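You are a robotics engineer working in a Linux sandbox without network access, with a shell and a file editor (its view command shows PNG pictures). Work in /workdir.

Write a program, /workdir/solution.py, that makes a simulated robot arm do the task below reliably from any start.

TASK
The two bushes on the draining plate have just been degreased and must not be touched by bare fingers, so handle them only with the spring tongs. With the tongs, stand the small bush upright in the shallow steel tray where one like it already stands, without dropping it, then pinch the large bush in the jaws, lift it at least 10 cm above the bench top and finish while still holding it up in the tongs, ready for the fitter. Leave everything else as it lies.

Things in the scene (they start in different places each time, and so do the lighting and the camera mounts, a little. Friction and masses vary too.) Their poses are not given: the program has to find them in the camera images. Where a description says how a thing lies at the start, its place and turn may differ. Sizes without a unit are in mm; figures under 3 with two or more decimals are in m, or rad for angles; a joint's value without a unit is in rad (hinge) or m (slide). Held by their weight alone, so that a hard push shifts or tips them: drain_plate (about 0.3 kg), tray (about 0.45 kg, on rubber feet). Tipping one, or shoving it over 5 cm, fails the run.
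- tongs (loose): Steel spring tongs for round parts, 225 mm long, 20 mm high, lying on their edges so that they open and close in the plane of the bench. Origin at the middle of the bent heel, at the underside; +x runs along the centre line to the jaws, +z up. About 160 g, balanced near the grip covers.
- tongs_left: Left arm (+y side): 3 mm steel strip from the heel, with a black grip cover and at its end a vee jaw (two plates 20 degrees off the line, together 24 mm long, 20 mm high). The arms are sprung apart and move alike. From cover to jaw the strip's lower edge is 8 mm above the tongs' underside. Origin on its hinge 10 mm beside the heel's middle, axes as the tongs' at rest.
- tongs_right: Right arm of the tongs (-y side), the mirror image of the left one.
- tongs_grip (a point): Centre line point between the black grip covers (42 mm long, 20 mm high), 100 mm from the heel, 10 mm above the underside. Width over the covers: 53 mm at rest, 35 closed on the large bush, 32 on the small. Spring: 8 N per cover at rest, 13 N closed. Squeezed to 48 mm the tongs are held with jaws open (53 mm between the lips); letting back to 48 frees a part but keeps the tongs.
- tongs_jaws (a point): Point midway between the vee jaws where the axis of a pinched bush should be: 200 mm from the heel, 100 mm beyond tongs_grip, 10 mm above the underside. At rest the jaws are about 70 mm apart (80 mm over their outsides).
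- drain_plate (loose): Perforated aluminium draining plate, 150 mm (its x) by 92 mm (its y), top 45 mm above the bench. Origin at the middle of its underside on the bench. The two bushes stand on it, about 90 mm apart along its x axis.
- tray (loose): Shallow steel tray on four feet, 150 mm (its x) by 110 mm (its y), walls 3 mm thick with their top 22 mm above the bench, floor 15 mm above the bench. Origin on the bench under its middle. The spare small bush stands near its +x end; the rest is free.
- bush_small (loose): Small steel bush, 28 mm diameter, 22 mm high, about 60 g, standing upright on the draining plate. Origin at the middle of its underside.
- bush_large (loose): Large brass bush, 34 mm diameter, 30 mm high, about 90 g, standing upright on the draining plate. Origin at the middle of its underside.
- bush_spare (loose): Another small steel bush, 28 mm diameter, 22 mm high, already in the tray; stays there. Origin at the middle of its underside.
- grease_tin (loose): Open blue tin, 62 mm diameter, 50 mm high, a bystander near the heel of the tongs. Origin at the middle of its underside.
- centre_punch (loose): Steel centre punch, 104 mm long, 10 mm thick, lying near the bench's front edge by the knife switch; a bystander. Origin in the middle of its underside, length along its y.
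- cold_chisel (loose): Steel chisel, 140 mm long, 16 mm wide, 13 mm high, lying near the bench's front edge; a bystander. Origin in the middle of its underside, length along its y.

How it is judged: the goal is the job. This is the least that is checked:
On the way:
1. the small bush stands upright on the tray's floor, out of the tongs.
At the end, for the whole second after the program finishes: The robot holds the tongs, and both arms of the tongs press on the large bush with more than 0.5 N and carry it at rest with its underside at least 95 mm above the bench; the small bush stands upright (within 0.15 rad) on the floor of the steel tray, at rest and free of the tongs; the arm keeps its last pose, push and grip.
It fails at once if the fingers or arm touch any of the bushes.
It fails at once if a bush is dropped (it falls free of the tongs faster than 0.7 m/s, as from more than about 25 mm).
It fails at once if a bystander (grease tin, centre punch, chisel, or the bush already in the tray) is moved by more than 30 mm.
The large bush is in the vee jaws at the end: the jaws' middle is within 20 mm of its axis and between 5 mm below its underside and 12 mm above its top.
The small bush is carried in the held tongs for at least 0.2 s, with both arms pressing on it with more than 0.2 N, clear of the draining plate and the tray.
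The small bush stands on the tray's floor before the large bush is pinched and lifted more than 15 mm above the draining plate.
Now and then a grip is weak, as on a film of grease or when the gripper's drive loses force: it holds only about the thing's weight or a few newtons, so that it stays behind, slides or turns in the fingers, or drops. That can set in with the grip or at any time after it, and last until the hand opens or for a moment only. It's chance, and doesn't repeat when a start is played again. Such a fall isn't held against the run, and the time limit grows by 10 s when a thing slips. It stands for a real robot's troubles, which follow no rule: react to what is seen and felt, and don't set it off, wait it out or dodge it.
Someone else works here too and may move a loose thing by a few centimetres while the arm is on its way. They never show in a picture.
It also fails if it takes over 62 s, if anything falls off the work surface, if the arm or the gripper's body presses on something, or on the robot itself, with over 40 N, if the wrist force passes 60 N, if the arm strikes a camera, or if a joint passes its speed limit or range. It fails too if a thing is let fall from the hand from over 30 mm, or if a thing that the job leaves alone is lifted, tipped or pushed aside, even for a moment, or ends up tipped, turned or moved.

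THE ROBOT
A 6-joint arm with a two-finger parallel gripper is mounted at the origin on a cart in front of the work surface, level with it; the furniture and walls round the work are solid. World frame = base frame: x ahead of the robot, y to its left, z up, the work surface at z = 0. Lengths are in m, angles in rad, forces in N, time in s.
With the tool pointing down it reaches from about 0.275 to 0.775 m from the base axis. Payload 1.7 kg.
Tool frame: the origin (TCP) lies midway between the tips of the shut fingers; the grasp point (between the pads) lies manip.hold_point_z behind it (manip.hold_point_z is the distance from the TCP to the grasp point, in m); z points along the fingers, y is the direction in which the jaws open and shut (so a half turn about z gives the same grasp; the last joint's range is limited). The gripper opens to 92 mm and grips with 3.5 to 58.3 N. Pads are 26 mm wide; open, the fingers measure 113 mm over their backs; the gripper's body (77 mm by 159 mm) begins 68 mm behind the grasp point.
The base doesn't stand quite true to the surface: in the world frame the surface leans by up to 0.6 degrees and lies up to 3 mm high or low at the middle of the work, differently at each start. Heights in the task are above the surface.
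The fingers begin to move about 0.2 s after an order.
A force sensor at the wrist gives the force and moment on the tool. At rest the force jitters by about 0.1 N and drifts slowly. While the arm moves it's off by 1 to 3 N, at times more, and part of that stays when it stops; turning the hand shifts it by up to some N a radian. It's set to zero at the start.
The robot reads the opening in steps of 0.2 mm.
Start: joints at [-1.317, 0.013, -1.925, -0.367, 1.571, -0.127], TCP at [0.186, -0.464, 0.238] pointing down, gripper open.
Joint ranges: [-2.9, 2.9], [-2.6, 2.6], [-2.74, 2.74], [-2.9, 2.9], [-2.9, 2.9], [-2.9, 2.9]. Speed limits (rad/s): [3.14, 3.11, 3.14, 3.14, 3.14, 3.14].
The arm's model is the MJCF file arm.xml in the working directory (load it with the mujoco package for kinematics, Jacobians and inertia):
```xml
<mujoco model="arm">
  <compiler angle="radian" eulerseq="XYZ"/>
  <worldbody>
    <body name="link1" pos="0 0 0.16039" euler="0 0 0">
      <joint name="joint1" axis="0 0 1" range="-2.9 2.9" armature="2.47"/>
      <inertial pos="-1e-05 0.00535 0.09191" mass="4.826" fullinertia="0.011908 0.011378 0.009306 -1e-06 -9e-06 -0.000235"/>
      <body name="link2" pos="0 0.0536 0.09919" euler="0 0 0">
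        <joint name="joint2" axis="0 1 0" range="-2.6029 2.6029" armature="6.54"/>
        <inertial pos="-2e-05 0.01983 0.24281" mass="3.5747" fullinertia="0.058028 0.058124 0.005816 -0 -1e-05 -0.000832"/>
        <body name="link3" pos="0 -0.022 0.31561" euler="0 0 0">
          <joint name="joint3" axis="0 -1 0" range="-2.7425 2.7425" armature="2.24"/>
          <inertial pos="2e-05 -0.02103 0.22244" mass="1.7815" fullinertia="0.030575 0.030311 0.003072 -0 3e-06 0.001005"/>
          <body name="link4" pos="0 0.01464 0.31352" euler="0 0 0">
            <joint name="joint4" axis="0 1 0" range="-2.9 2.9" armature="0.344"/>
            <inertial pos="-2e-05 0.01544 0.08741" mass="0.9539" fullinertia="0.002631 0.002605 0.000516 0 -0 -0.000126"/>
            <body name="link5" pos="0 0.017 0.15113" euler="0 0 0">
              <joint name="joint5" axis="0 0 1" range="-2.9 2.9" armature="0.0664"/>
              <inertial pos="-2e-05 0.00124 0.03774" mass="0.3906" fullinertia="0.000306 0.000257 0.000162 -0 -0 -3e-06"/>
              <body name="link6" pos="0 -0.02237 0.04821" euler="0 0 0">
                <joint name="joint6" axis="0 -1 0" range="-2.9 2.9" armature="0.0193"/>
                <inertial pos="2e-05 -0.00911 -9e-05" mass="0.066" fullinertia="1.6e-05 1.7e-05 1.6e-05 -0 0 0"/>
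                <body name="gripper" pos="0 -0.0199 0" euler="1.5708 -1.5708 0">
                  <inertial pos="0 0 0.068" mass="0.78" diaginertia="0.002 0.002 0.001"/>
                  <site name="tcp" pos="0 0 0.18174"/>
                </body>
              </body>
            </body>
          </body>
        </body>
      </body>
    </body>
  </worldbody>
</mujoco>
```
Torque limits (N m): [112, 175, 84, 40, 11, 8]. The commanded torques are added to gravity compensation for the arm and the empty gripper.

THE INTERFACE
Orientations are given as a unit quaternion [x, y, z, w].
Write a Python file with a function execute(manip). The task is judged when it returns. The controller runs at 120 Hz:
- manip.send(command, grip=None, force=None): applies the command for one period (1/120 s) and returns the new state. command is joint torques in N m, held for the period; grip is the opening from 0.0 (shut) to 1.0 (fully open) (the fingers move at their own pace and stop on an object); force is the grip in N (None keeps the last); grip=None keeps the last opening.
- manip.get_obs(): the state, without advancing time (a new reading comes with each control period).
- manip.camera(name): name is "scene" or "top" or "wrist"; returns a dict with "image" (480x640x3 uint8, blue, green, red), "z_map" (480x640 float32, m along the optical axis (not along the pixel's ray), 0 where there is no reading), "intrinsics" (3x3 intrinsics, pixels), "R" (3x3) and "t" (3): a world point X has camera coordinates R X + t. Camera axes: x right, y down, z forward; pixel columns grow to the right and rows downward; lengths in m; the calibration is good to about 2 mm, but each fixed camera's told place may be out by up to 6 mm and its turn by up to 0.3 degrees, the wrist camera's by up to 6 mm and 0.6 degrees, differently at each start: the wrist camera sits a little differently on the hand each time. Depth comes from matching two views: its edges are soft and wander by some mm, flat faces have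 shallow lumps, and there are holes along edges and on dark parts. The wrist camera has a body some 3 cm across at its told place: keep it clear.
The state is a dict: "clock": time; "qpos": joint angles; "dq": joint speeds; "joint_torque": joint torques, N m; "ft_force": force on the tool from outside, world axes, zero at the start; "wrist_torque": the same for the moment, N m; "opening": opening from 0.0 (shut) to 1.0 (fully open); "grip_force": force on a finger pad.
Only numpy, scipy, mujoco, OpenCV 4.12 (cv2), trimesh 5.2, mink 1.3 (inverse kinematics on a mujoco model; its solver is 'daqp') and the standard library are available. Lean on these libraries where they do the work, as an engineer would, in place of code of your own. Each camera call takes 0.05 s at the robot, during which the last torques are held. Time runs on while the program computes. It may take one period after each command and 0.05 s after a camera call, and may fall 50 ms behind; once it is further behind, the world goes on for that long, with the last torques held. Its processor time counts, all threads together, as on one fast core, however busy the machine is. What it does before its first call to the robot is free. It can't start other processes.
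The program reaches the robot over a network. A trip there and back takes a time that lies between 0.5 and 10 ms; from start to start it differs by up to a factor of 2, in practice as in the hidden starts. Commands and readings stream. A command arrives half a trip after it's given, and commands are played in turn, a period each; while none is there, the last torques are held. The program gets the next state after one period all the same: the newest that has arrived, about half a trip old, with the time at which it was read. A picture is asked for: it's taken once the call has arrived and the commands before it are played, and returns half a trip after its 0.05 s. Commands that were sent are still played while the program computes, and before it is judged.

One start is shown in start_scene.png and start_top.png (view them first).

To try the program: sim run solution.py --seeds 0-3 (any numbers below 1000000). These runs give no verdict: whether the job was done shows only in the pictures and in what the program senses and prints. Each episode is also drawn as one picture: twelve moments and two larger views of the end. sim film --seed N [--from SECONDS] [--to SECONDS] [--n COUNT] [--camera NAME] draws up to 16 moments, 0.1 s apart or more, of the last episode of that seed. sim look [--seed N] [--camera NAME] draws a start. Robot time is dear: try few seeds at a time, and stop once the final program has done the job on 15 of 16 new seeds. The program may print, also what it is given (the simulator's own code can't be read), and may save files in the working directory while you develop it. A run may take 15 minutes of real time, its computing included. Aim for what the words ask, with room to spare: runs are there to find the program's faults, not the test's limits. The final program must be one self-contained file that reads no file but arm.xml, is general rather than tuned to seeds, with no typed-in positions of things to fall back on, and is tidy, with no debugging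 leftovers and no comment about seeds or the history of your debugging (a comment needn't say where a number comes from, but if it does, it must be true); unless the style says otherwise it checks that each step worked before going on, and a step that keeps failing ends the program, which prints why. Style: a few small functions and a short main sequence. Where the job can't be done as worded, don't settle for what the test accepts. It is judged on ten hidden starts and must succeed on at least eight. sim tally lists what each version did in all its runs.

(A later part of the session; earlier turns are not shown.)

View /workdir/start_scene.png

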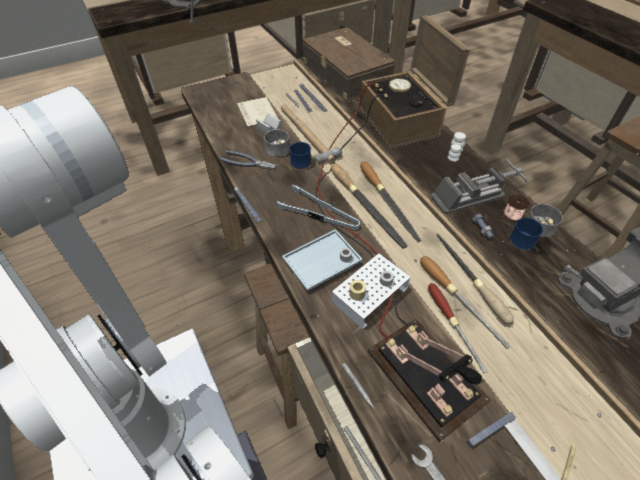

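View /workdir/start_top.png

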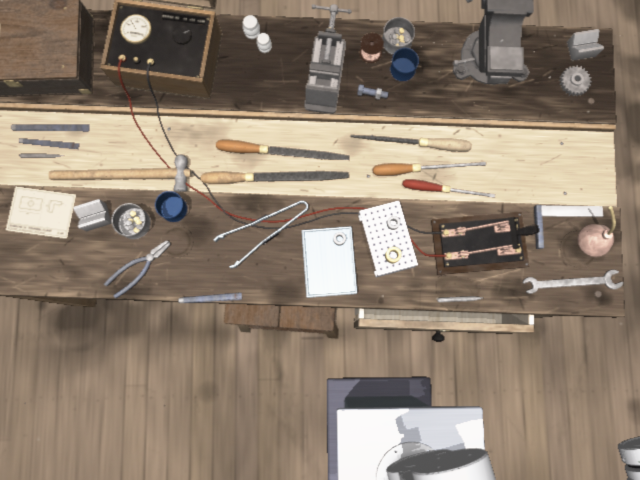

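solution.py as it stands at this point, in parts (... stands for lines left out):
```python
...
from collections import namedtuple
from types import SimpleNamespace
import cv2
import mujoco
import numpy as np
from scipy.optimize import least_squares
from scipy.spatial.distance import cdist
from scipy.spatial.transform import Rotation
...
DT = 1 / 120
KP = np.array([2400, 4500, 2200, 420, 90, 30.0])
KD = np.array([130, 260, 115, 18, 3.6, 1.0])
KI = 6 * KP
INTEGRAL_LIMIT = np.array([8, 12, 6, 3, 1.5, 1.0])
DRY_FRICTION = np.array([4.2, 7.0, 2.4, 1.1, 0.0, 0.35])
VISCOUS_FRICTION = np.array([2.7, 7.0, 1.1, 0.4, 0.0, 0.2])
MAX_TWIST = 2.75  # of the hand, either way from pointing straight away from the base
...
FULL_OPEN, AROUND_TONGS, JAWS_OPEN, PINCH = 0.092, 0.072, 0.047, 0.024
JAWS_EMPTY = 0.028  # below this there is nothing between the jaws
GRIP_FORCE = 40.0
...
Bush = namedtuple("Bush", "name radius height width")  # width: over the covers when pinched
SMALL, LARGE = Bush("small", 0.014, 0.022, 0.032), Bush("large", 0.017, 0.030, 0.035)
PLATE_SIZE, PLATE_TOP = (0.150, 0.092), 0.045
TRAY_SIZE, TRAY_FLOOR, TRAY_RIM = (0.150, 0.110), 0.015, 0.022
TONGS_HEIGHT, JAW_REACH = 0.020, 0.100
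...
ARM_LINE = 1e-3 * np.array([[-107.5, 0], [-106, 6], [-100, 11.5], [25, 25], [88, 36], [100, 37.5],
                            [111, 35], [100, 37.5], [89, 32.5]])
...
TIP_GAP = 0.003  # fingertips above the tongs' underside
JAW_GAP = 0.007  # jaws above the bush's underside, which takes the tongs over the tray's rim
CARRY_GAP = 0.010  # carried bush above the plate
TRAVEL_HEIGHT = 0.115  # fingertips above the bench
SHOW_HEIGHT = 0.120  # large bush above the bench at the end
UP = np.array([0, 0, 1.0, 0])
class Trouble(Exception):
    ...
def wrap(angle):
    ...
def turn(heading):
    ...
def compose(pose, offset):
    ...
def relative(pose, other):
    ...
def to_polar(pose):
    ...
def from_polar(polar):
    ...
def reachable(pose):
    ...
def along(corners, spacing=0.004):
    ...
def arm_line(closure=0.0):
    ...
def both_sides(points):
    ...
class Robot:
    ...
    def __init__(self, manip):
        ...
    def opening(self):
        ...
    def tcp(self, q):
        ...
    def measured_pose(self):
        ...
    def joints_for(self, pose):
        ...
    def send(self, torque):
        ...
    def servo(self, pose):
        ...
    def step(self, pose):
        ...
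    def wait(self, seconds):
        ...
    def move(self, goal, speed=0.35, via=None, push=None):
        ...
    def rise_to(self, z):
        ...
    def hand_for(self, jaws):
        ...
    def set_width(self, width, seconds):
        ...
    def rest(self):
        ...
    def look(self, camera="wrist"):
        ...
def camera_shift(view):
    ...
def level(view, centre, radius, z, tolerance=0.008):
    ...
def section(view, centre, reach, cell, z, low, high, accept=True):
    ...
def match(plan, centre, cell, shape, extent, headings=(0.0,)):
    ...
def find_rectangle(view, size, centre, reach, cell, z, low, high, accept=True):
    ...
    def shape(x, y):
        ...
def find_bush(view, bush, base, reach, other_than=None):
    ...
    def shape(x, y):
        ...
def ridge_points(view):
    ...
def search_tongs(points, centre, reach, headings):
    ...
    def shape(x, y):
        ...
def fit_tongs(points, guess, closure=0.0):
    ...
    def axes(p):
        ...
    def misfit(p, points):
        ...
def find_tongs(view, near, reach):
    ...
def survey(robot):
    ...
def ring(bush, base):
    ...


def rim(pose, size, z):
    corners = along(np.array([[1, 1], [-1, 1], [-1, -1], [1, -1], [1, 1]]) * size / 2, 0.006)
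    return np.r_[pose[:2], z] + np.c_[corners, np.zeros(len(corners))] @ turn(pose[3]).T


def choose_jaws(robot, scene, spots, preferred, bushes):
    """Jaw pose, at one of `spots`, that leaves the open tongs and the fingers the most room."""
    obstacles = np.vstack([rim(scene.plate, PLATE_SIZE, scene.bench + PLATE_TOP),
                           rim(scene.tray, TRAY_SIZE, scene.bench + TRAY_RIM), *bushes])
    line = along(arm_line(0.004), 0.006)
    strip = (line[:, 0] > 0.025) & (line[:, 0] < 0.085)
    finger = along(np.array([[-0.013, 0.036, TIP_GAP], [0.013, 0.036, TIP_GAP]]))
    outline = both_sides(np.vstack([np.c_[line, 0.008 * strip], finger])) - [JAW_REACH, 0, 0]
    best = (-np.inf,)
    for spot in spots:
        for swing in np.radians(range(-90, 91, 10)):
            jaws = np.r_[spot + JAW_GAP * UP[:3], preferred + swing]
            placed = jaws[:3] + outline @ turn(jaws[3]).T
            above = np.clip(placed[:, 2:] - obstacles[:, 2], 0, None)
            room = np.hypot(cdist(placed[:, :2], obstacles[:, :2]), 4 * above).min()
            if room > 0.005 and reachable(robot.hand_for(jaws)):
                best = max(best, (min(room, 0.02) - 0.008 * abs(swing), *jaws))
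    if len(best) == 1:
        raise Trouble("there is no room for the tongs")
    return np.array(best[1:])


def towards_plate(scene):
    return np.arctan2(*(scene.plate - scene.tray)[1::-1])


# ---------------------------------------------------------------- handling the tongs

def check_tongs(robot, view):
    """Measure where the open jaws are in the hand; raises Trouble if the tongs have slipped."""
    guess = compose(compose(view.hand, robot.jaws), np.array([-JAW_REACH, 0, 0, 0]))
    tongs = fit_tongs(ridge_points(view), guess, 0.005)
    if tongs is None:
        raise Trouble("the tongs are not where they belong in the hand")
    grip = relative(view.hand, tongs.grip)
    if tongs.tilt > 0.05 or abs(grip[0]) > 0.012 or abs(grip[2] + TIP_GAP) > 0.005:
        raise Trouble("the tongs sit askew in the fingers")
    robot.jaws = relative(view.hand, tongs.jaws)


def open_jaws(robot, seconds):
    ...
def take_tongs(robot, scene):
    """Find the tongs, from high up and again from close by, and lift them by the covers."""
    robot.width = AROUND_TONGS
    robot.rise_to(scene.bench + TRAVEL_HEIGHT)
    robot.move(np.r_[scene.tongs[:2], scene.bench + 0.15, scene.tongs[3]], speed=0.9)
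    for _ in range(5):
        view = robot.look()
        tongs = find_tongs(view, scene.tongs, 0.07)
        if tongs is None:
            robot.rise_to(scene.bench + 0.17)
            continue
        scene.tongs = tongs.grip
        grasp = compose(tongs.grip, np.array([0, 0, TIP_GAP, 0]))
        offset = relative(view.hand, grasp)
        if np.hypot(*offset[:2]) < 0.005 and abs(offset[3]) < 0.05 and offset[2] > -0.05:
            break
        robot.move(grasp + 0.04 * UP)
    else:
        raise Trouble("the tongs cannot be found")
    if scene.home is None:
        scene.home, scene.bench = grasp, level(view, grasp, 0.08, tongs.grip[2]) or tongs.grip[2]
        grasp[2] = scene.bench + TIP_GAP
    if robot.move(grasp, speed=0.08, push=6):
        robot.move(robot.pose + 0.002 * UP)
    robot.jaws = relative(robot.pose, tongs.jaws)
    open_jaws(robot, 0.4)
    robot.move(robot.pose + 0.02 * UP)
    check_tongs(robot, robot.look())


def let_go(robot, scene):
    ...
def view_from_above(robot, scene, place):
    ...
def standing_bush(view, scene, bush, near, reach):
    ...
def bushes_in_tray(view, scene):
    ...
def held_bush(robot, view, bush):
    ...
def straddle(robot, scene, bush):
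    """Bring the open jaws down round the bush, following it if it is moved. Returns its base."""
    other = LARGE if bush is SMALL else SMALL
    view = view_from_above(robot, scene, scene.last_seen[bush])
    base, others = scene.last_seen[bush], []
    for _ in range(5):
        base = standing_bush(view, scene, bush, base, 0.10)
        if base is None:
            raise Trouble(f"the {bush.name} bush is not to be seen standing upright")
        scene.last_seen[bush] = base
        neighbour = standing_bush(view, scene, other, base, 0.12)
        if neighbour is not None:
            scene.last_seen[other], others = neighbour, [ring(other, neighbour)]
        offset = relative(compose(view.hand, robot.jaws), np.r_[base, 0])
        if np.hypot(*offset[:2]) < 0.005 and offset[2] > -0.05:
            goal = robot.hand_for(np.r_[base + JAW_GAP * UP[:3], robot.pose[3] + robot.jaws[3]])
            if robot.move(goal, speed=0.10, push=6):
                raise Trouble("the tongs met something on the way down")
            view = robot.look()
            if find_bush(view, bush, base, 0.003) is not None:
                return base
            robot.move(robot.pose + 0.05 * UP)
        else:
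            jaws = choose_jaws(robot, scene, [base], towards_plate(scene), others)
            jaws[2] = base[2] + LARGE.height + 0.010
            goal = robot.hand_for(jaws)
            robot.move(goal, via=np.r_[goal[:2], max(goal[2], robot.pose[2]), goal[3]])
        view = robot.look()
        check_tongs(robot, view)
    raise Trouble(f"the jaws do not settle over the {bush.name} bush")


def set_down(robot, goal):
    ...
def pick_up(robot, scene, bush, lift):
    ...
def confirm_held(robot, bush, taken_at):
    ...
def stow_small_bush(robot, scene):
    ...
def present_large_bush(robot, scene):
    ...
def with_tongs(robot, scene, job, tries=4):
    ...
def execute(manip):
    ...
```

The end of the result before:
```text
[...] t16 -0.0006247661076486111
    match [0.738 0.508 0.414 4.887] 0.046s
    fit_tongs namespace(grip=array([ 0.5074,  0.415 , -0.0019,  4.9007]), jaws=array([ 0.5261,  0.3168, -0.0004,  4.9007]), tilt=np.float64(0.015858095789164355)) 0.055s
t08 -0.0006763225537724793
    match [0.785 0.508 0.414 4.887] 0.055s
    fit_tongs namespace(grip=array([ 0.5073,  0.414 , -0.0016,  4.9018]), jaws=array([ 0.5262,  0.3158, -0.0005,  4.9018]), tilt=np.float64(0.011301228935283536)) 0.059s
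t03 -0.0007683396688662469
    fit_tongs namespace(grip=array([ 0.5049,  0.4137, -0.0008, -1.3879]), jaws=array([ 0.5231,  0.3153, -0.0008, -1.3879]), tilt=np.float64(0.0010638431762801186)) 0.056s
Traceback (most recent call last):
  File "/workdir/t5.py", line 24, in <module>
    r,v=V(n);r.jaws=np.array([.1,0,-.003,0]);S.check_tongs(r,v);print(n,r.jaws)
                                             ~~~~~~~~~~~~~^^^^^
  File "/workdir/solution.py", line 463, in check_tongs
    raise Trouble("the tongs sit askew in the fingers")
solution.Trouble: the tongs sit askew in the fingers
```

```bash
cd /workdir; cat > wrap_tail.py <<'E'

import pickle as _pk, time as _tm, os as _os
_execute=execute
class _P:
    def __init__(s,m): s.m=m; s.L=[]; s.C=[]; s.robot=None
    def get_obs(s): return s.m.get_obs()
    def send(s,t,g=None,f=None):
        g,f=_fault(s,g,f)
        o=s.m.send(t,g,f); s.L.append(np.r_[o['clock'],o['qpos'],s.robot.q,o['ft_force'],o['wrist_torque'],o['opening']*92,g*92,o['grip_force']]); return o
    def camera(s,n):
        c=s.m.camera(n); s.C.append((n,c,s.robot.obs,s.robot.jaws,s.robot.camera_shift)); return c
def _fault(s,g,f): return g,f
def _spy(p,n,fmt):
    f=globals()[n]
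    def g(*a,**k):
        try: r=f(*a,**k)
        except Trouble as e:
            p.ev.append('%.1f %s RAISED %s'%(p.robot.obs['clock'],n,e)); raise
        p.ev.append('%.1f %s %s'%(p.robot.obs['clock'],n,fmt(a,r))); return r
    globals()[n]=g
def execute(manip):
    p=_P(manip); p.ev=[]; init=Robot.__init__
    def i2(s,m): p.robot=s; init(s,m)
    Robot.__init__=i2
    mm=lambda v:None if v is None else (np.array(v)*1e3).round(1).tolist()
    _spy(p,'survey',lambda a,r:(mm(r.tongs),mm(r.plate),mm(r.tray),mm(p.robot.camera_shift)))
    _spy(p,'fit_tongs',lambda a,r:r and (mm(r.grip),round(r.tilt,3)))
    _spy(p,'check_tongs',lambda a,r:mm(a[0].jaws))
    _spy(p,'match',lambda a,r:round(r[0],2))
    _spy(p,'find_bush',lambda a,r:(a[1].name,mm(r),None if r is None else mm(r-a[2][:3])))
    _spy(p,'choose_jaws',lambda a,r:(mm(r),round(r[3]-a[3],2)))
    _spy(p,'set_down',lambda a,r:mm(a[0].pose-a[1]))
    _spy(p,'pick_up',lambda a,r:round(a[0].opening*1e3,1))
    try: _execute(p)
    finally:
        name='d/r%d.pkl'%(int(_tm.time()*1000)%10**8)
        _pk.dump((np.array(p.L),p.C,p.ev),open(name,'wb'))
        print(name,' | '.join(e for e in p.ev if e.split()[1] in('set_down','pick_up')))
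E
cat > dev.sh <<'E'
cat solution.py wrap_tail.py $2 > dev.py; sim run dev.py --seeds $1
E
cat > show.py <<'E'
import pickle,sys,numpy as np,cv2,mujoco
L,C,ev=pickle.load(open(sys.argv[1],'rb'))
if 'e' in sys.argv[2]:print('\n'.join(ev))
T=[]
for n,c,o,j,s in C:
    im=cv2.resize(c['image'],(400,300),interpolation=cv2.INTER_AREA);cv2.putText(im,'%.1f'%o['clock'],(5,290),0,.7,(0,255,255),2);T.append(im)
while len(T)%5:T.append(T[0]*0)
cv2.imwrite('a.png',np.vstack([np.hstack(T[i:i+5]) for i in range(0,len(T),5)]))
m=mujoco.MjModel.from_xml_path('arm.xml');d=mujoco.MjData(m)
def fk(q):d.qpos[:]=q;mujoco.mj_kinematics(m,d);return d.site_xpos[0].copy()
if len(sys.argv)>3:L=L[(L[:,0]>float(sys.argv[3]))&(L[:,0]<float(sys.argv[4]))]
X=np.array([fk(q) for q in L[:,1:7]]);Y=np.array([fk(q) for q in L[:,7:13]])
ims=[];t=L[:,0];tx=lambda s:(s-t[0])/(t[-1]-t[0])*1699
for lab,Z in[('z',X[:,2:]*1e3),('err',(X-Y)*1e3),('F',L[:,13:16]),('T',L[:,16:19]),('open',L[:,19:21]),('gf',L[:,21:22])]:
    im=np.full((170,1700,3),255,'u1');lo,hi=Z.min(),Z.max()
    for s in range(int(t[0]),int(t[-1])+1):x=int(tx(s));cv2.line(im,(x,0),(x,169),(220,220,220));cv2.putText(im,str(s),(x,166),0,.35,(0,0,0))
    if lo<0<hi:y=int(165+lo/(hi-lo)*160);cv2.line(im,(0,y),(1699,y),(200,200,200))
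    for k in range(Z.shape[1]):cv2.polylines(im,[np.int32(np.c_[tx(t),165-(Z[:,k]-lo)/(hi-lo+1e-9)*160])],False,[(0,0,255),(0,160,0),(255,0,0)][k])
    cv2.putText(im,f'{lab} {lo:.2f}..{hi:.2f}',(5,15),0,.5,(0,0,0));ims.append(im)
cv2.imwrite('c.png',np.vstack(ims))
E
sh dev.sh 0-1
```

```text
seed 0: ran (22.87 s, 0.24 s of it while the program computed)
  peaks (forces smoothed over 0.04 s; joint_speed as a share of its limit): {'wrist_N': 3.38, 'joint_speed': 0.52}
  printed:
    Done: the small bush stands in the tray and the large one is held up.
    d/r15613885.pkl 11.6 pick_up 32.1 | 15.5 set_down [0.0, 0.0, -1.5, 0.0] | 20.6 pick_up 35.3
seed 1: ran (22.89 s, 0.29 s of it while the program computed)
  peaks (forces smoothed over 0.04 s; joint_speed as a share of its limit): {'wrist_N': 3.45, 'joint_speed': 0.48}
  printed:
    Done: the small bush stands in the tray and the large one is held up.
    d/r15613809.pkl 11.6 pick_up 32.3 | 15.5 set_down [0.0, 0.0, -1.6, -0.0] | 20.7 pick_up 35.3
seed 0 drawn, picture: /workdir/pics/film_10_0.png
seed 1 drawn, picture: /workdir/pics/film_10_1.png
2 run
```

```bash
cd /workdir; python show.py d/r15613885.pkl e
```

View /workdir/a.png

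View /workdir/c.png

View /workdir/pics/film_10_0.png

```text
0.3 match 0.7
0.3 match 0.79
0.3 match 0.94
0.3 survey ([490.0, 417.0, 9.5, 4747.3], [475.0, 35.0, 54.5, 2932.2], [530.0, 185.0, 24.5, 0.0], [2.3, 1.9, -0.7])
3.2 match 0.65
3.2 fit_tongs ([484.6, 419.3, 2.0, 4760.8], np.float64(0.015))
4.0 match 0.74
4.0 fit_tongs ([483.8, 417.7, 3.3, 4761.0], np.float64(0.008))
6.4 fit_tongs ([484.2, 418.1, 23.8, -1522.9], np.float64(0.004))
6.4 check_tongs [99.7, 0.3, -3.3, -1.2]
8.5 fit_tongs ([498.7, 100.6, 139.4, -1920.8], np.float64(0.005))
8.5 check_tongs [99.8, 0.3, -3.3, 0.7]
8.5 match 0.55
8.5 find_bush ('small', [508.5, 11.5, 47.3], [33.5, -23.5, 0.0])
8.5 match 0.65
8.5 find_bush ('large', [448.5, 56.0, 47.3], [-60.0, 44.5, 0.0])
8.5 choose_jaws ([508.5, 11.5, 54.3, -1922.2], np.float64(0.0))
9.2 fit_tongs ([543.5, 105.1, 88.1, -1920.5], np.float64(0.006))
9.2 check_tongs [99.7, 0.3, -3.4, -1.0]
9.2 match 0.84
9.2 find_bush ('small', [509.0, 11.5, 46.8], [0.5, 0.0, 0.0])
9.2 match 0.89
9.2 find_bush ('large', [449.5, 56.0, 46.8], [-59.5, 44.5, 0.0])
10.1 match 0.88
10.1 find_bush ('small', [508.5, 11.5, 46.8], [-0.5, 0.0, 0.0])
11.6 match 0.76
11.6 find_bush ('small', [507.9, 12.6, 55.9], [-0.5, 1.0, 0.0])
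11.6 pick_up 32.1
12.7 match 0.6
12.7 match 0.87
12.7 find_bush ('small', [575.0, 180.0, 18.3], [47.0, -11.0, 0.0])
12.7 match 0.18
12.7 find_bush ('small', None, None)
12.7 choose_jaws ([510.0, 189.7, 25.3, -1573.2], np.float64(0.35))
15.5 set_down [0.0, 0.0, -1.5, 0.0]
16.1 match 0.85
16.1 find_bush ('small', [510.0, 190.2, 18.3], [0.0, 0.5, 0.0])
17.6 fit_tongs ([472.0, 122.1, 139.7, -1895.9], np.float64(0.006))
17.6 check_tongs [99.9, 0.4, -3.3, 0.5]
17.6 match 0.78
17.6 find_bush ('large', [448.5, 56.0, 47.5], [-1.0, 0.0, 0.0])
17.6 match 0.16
17.6 find_bush ('small', None, None)
17.6 match 0.32
17.6 find_bush ('small', None, None)
17.6 choose_jaws ([448.5, 56.0, 54.5, -1898.3], np.float64(0.0))
18.2 fit_tongs ([480.9, 151.2, 87.9, -1894.9], np.float64(0.006))
18.2 check_tongs [99.4, 0.6, -3.3, 3.9]
18.2 match 0.84
18.2 find_bush ('large', [448.5, 57.0, 47.5], [0.0, 1.0, 0.0])
18.2 match 0.14
18.2 find_bush ('small', None, None)
18.2 match 0.3
18.2 find_bush ('small', None, None)
19.1 match 0.87
19.1 find_bush ('large', [448.0, 57.0, 47.5], [-0.5, 0.0, 0.0])
20.6 match 0.83
20.6 find_bush ('large', [447.4, 56.5, 56.7], [-0.5, -0.5, 0.0])
20.6 pick_up 35.3
21.4 match 0.81
21.4 find_bush ('large', [447.9, 56.6, 124.2], [-0.5, -0.5, 0.0])
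```

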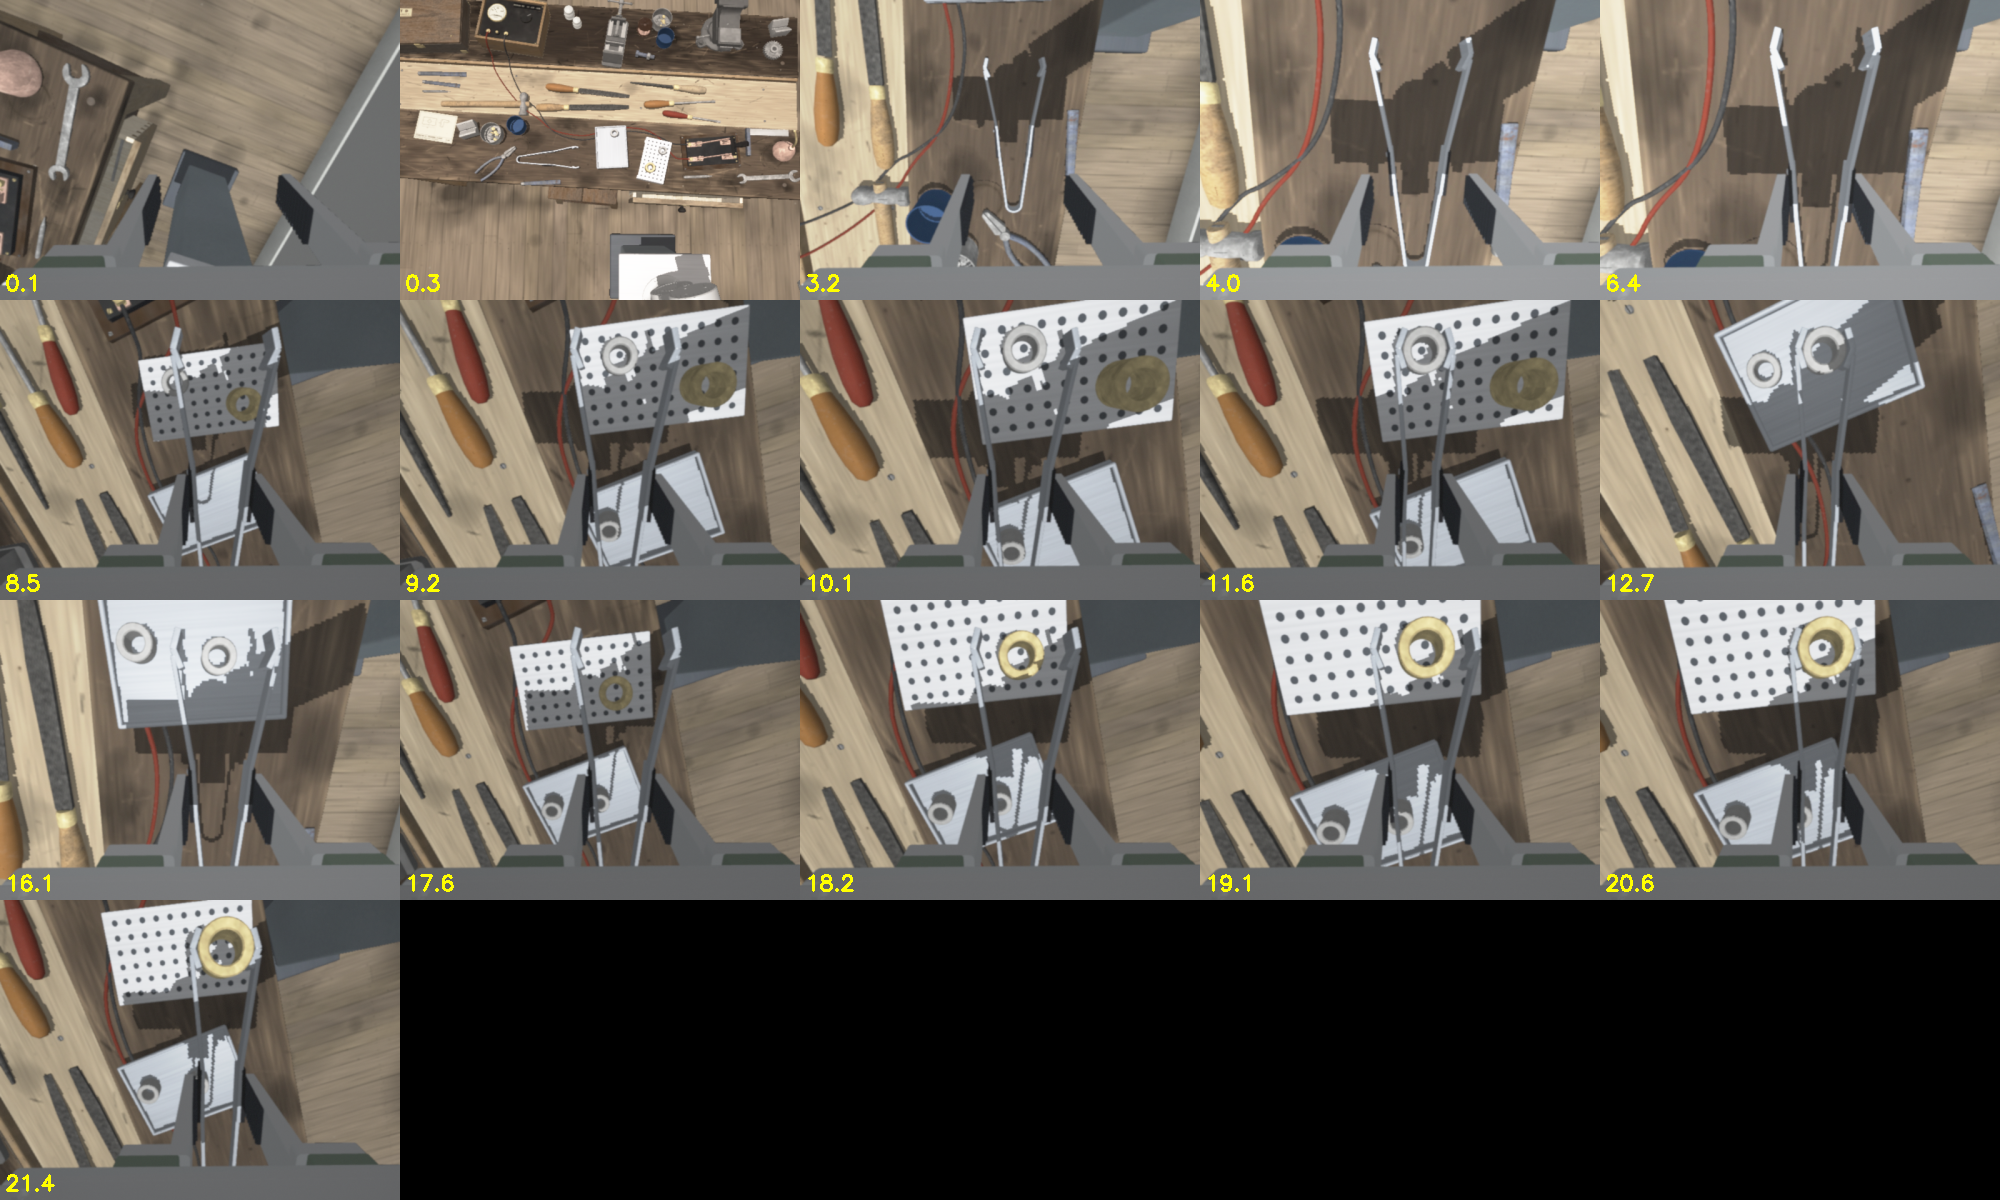

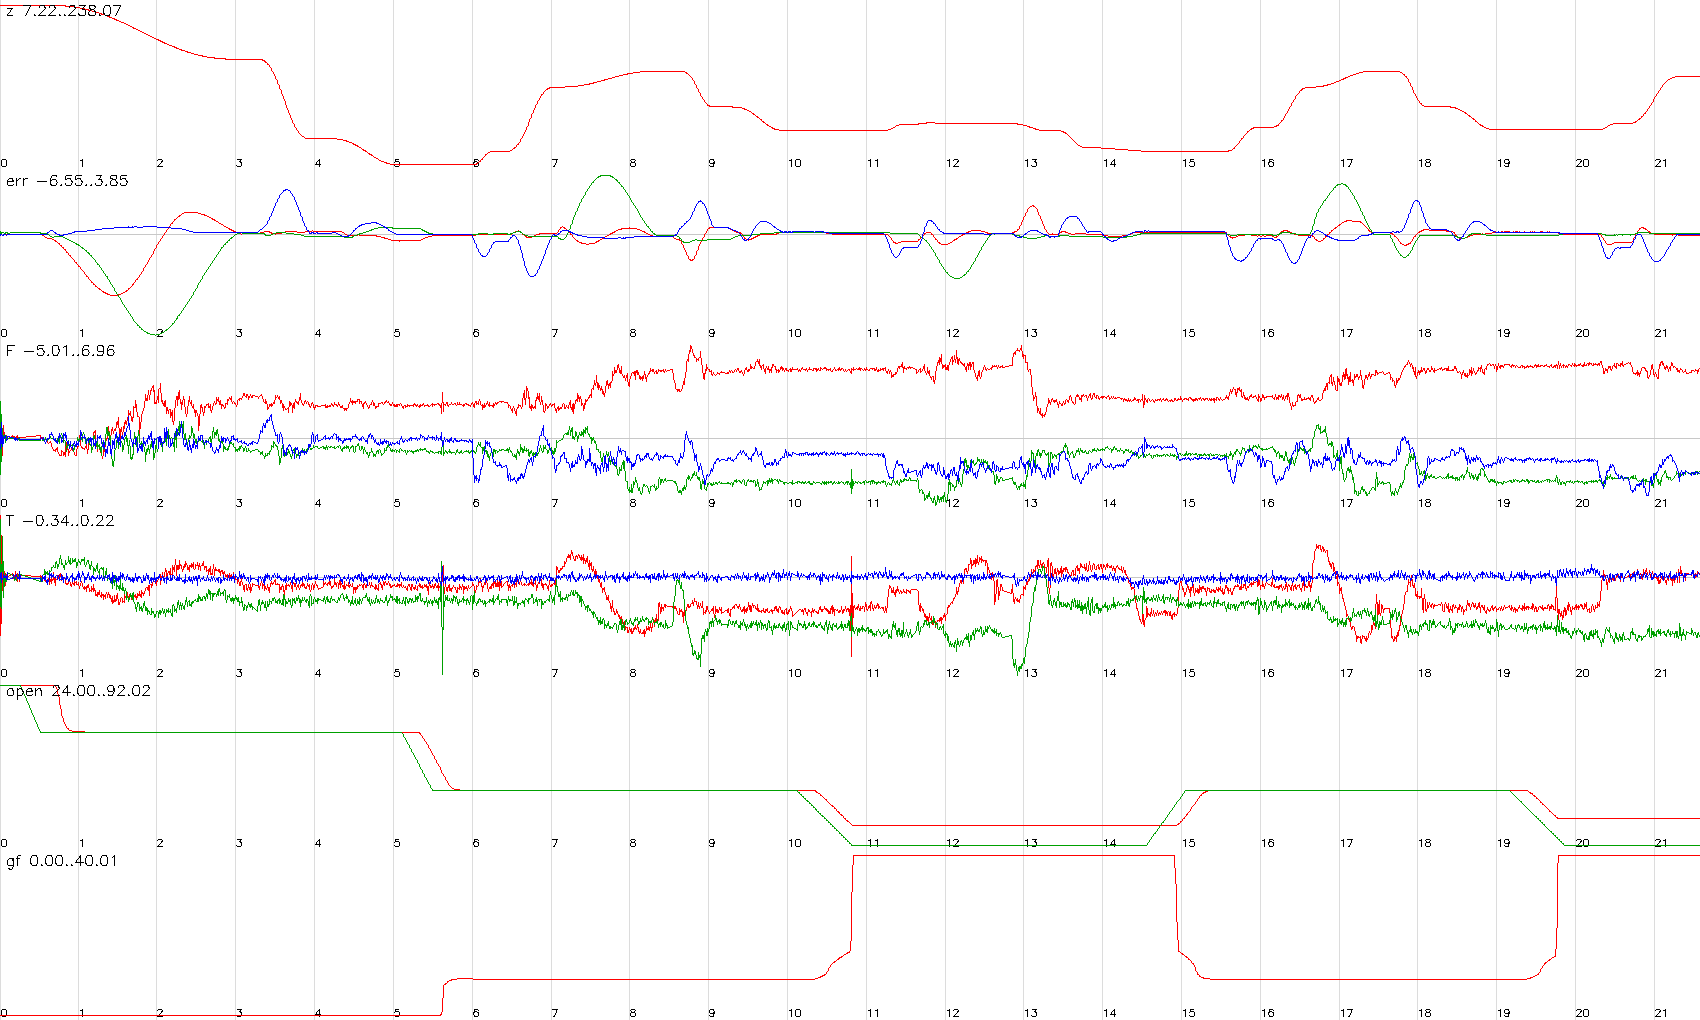

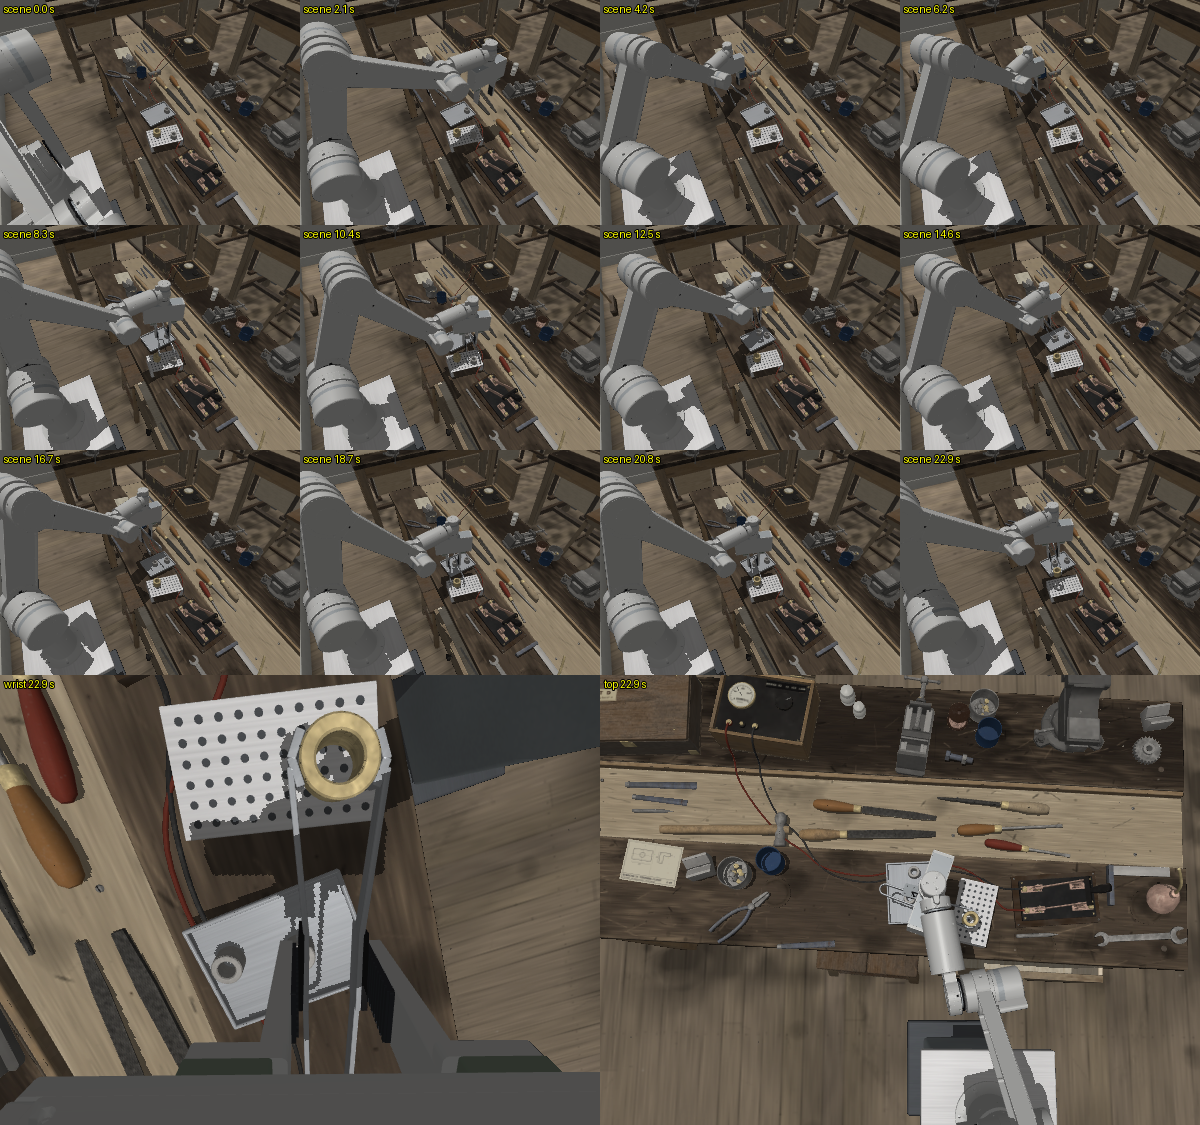

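```bash
cd /workdir; sh dev.sh 2-11 | grep -v drawn
```

```text
seed 2: ran (23.12 s, 0.28 s of it while the program computed)
  peaks (forces smoothed over 0.04 s; joint_speed as a share of its limit): {'wrist_N': 3.46, 'joint_speed': 0.53}; upsets: ['tongs was moved 19 mm at 2.8 s']
  printed:
    Done: the small bush stands in the tray and the large one is held up.
    d/r15718768.pkl 11.6 pick_up 32.3 | 15.6 set_down [0.0, 0.0, -1.1, 0.0] | 20.9 pick_up 35.3
seed 3: ran (23.7 s, 0.23 s of it while the program computed)
  peaks (forces smoothed over 0.04 s; joint_speed as a share of its limit): {'wrist_N': 3.53, 'joint_speed': 0.43}; upsets: ['tongs was moved 25 mm at 2.4 s']
  printed:
    Done: the small bush stands in the tray and the large one is held up.
    d/r15716387.pkl 11.9 pick_up 32.3 | 16.2 set_down [0.0, 0.0, -1.9, 0.0] | 21.5 pick_up 35.3
seed 4: ran (23.19 s, 0.28 s of it while the program computed)
  peaks (forces smoothed over 0.04 s; joint_speed as a share of its limit): {'wrist_N': 3.37, 'joint_speed': 0.51}
  printed:
    Done: the small bush stands in the tray and the large one is held up.
    d/r15721951.pkl 11.7 pick_up 32.3 | 15.8 set_down [0.0, -0.0, -1.7, 0.0] | 21.0 pick_up 35.3
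seed 5: ran (23.31 s, 0.27 s of it while the program computed)
  peaks (forces smoothed over 0.04 s; joint_speed as a share of its limit): {'wrist_N': 3.39, 'joint_speed': 0.44}
  printed:
    Done: the small bush stands in the tray and the large one is held up.
    d/r15718661.pkl 12.0 pick_up 32.3 | 15.8 set_down [0.0, 0.0, -0.9, 0.0] | 21.0 pick_up 35.4
seed 6: ran (23.37 s, 0.23 s of it while the program computed)
  peaks (forces smoothed over 0.04 s; joint_speed as a share of its limit): {'wrist_N': 3.48, 'joint_speed': 0.41}
  printed:
    Done: the small bush stands in the tray and the large one is held up.
    d/r15790341.pkl 11.9 pick_up 32.3 | 15.9 set_down [0.0, 0.0, -0.7, 0.0] | 21.1 pick_up 35.3
seed 7: ran (23.15 s, 0.27 s of it while the program computed)
  peaks (forces smoothed over 0.04 s; joint_speed as a share of its limit): {'wrist_N': 3.43, 'joint_speed': 0.43}
  printed:
    Done: the small bush stands in the tray and the large one is held up.
    d/r15795333.pkl 11.7 pick_up 32.3 | 15.6 set_down [-0.0, 0.0, -1.7, 0.0] | 20.9 pick_up 35.3
seed 8: ran (22.77 s, 0.27 s of it while the program computed)
  peaks (forces smoothed over 0.04 s; joint_speed as a share of its limit): {'wrist_N': 3.32, 'joint_speed': 0.45}; upsets: ['tongs was moved 16 mm at 2.8 s']
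  printed:
    Done: the small bush stands in the tray and the large one is held up.
    d/r15794043.pkl 11.6 pick_up 32.3 | 15.4 set_down [-0.0, 0.0, -1.6, -0.0] | 20.5 pick_up 35.3
seed 9: ran (22.33 s, 0.22 s of it while the program computed)
  peaks (forces smoothed over 0.04 s; joint_speed as a share of its limit): {'wrist_N': 3.34, 'joint_speed': 0.47}; upsets: ['tongs was moved 22 mm at 2.7 s']
  printed:
    Done: the small bush stands in the tray and the large one is held up.
    d/r15797819.pkl 11.3 pick_up 32.1 | 15.0 set_down [0.0, -0.0, -2.0, -0.0] | 20.1 pick_up 35.3
seed 10: ran (24.13 s, 0.31 s of it while the program computed)
  peaks (forces smoothed over 0.04 s; joint_speed as a share of its limit): {'wrist_N': 3.35, 'joint_speed': 0.64}
  printed:
    Done: the small bush stands in the tray and the large one is held up.
    d/r15851708.pkl 12.9 pick_up 32.1 | 16.6 set_down [0.0, 0.0, -1.3, 0.0] | 21.9 pick_up 35.3
seed 11: ran (22.61 s, 0.35 s of it while the program computed)
  peaks (forces smoothed over 0.04 s; joint_speed as a share of its limit): {'wrist_N': 3.53, 'joint_speed': 0.43}
  printed:
    Done: the small bush stands in the tray and the large one is held up.
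    d/r15854557.pkl 11.6 pick_up 32.3 | 15.3 set_down [-0.0, 0.0, -1.2, 0.0] | 20.4 pick_up 35.3
10 run
```

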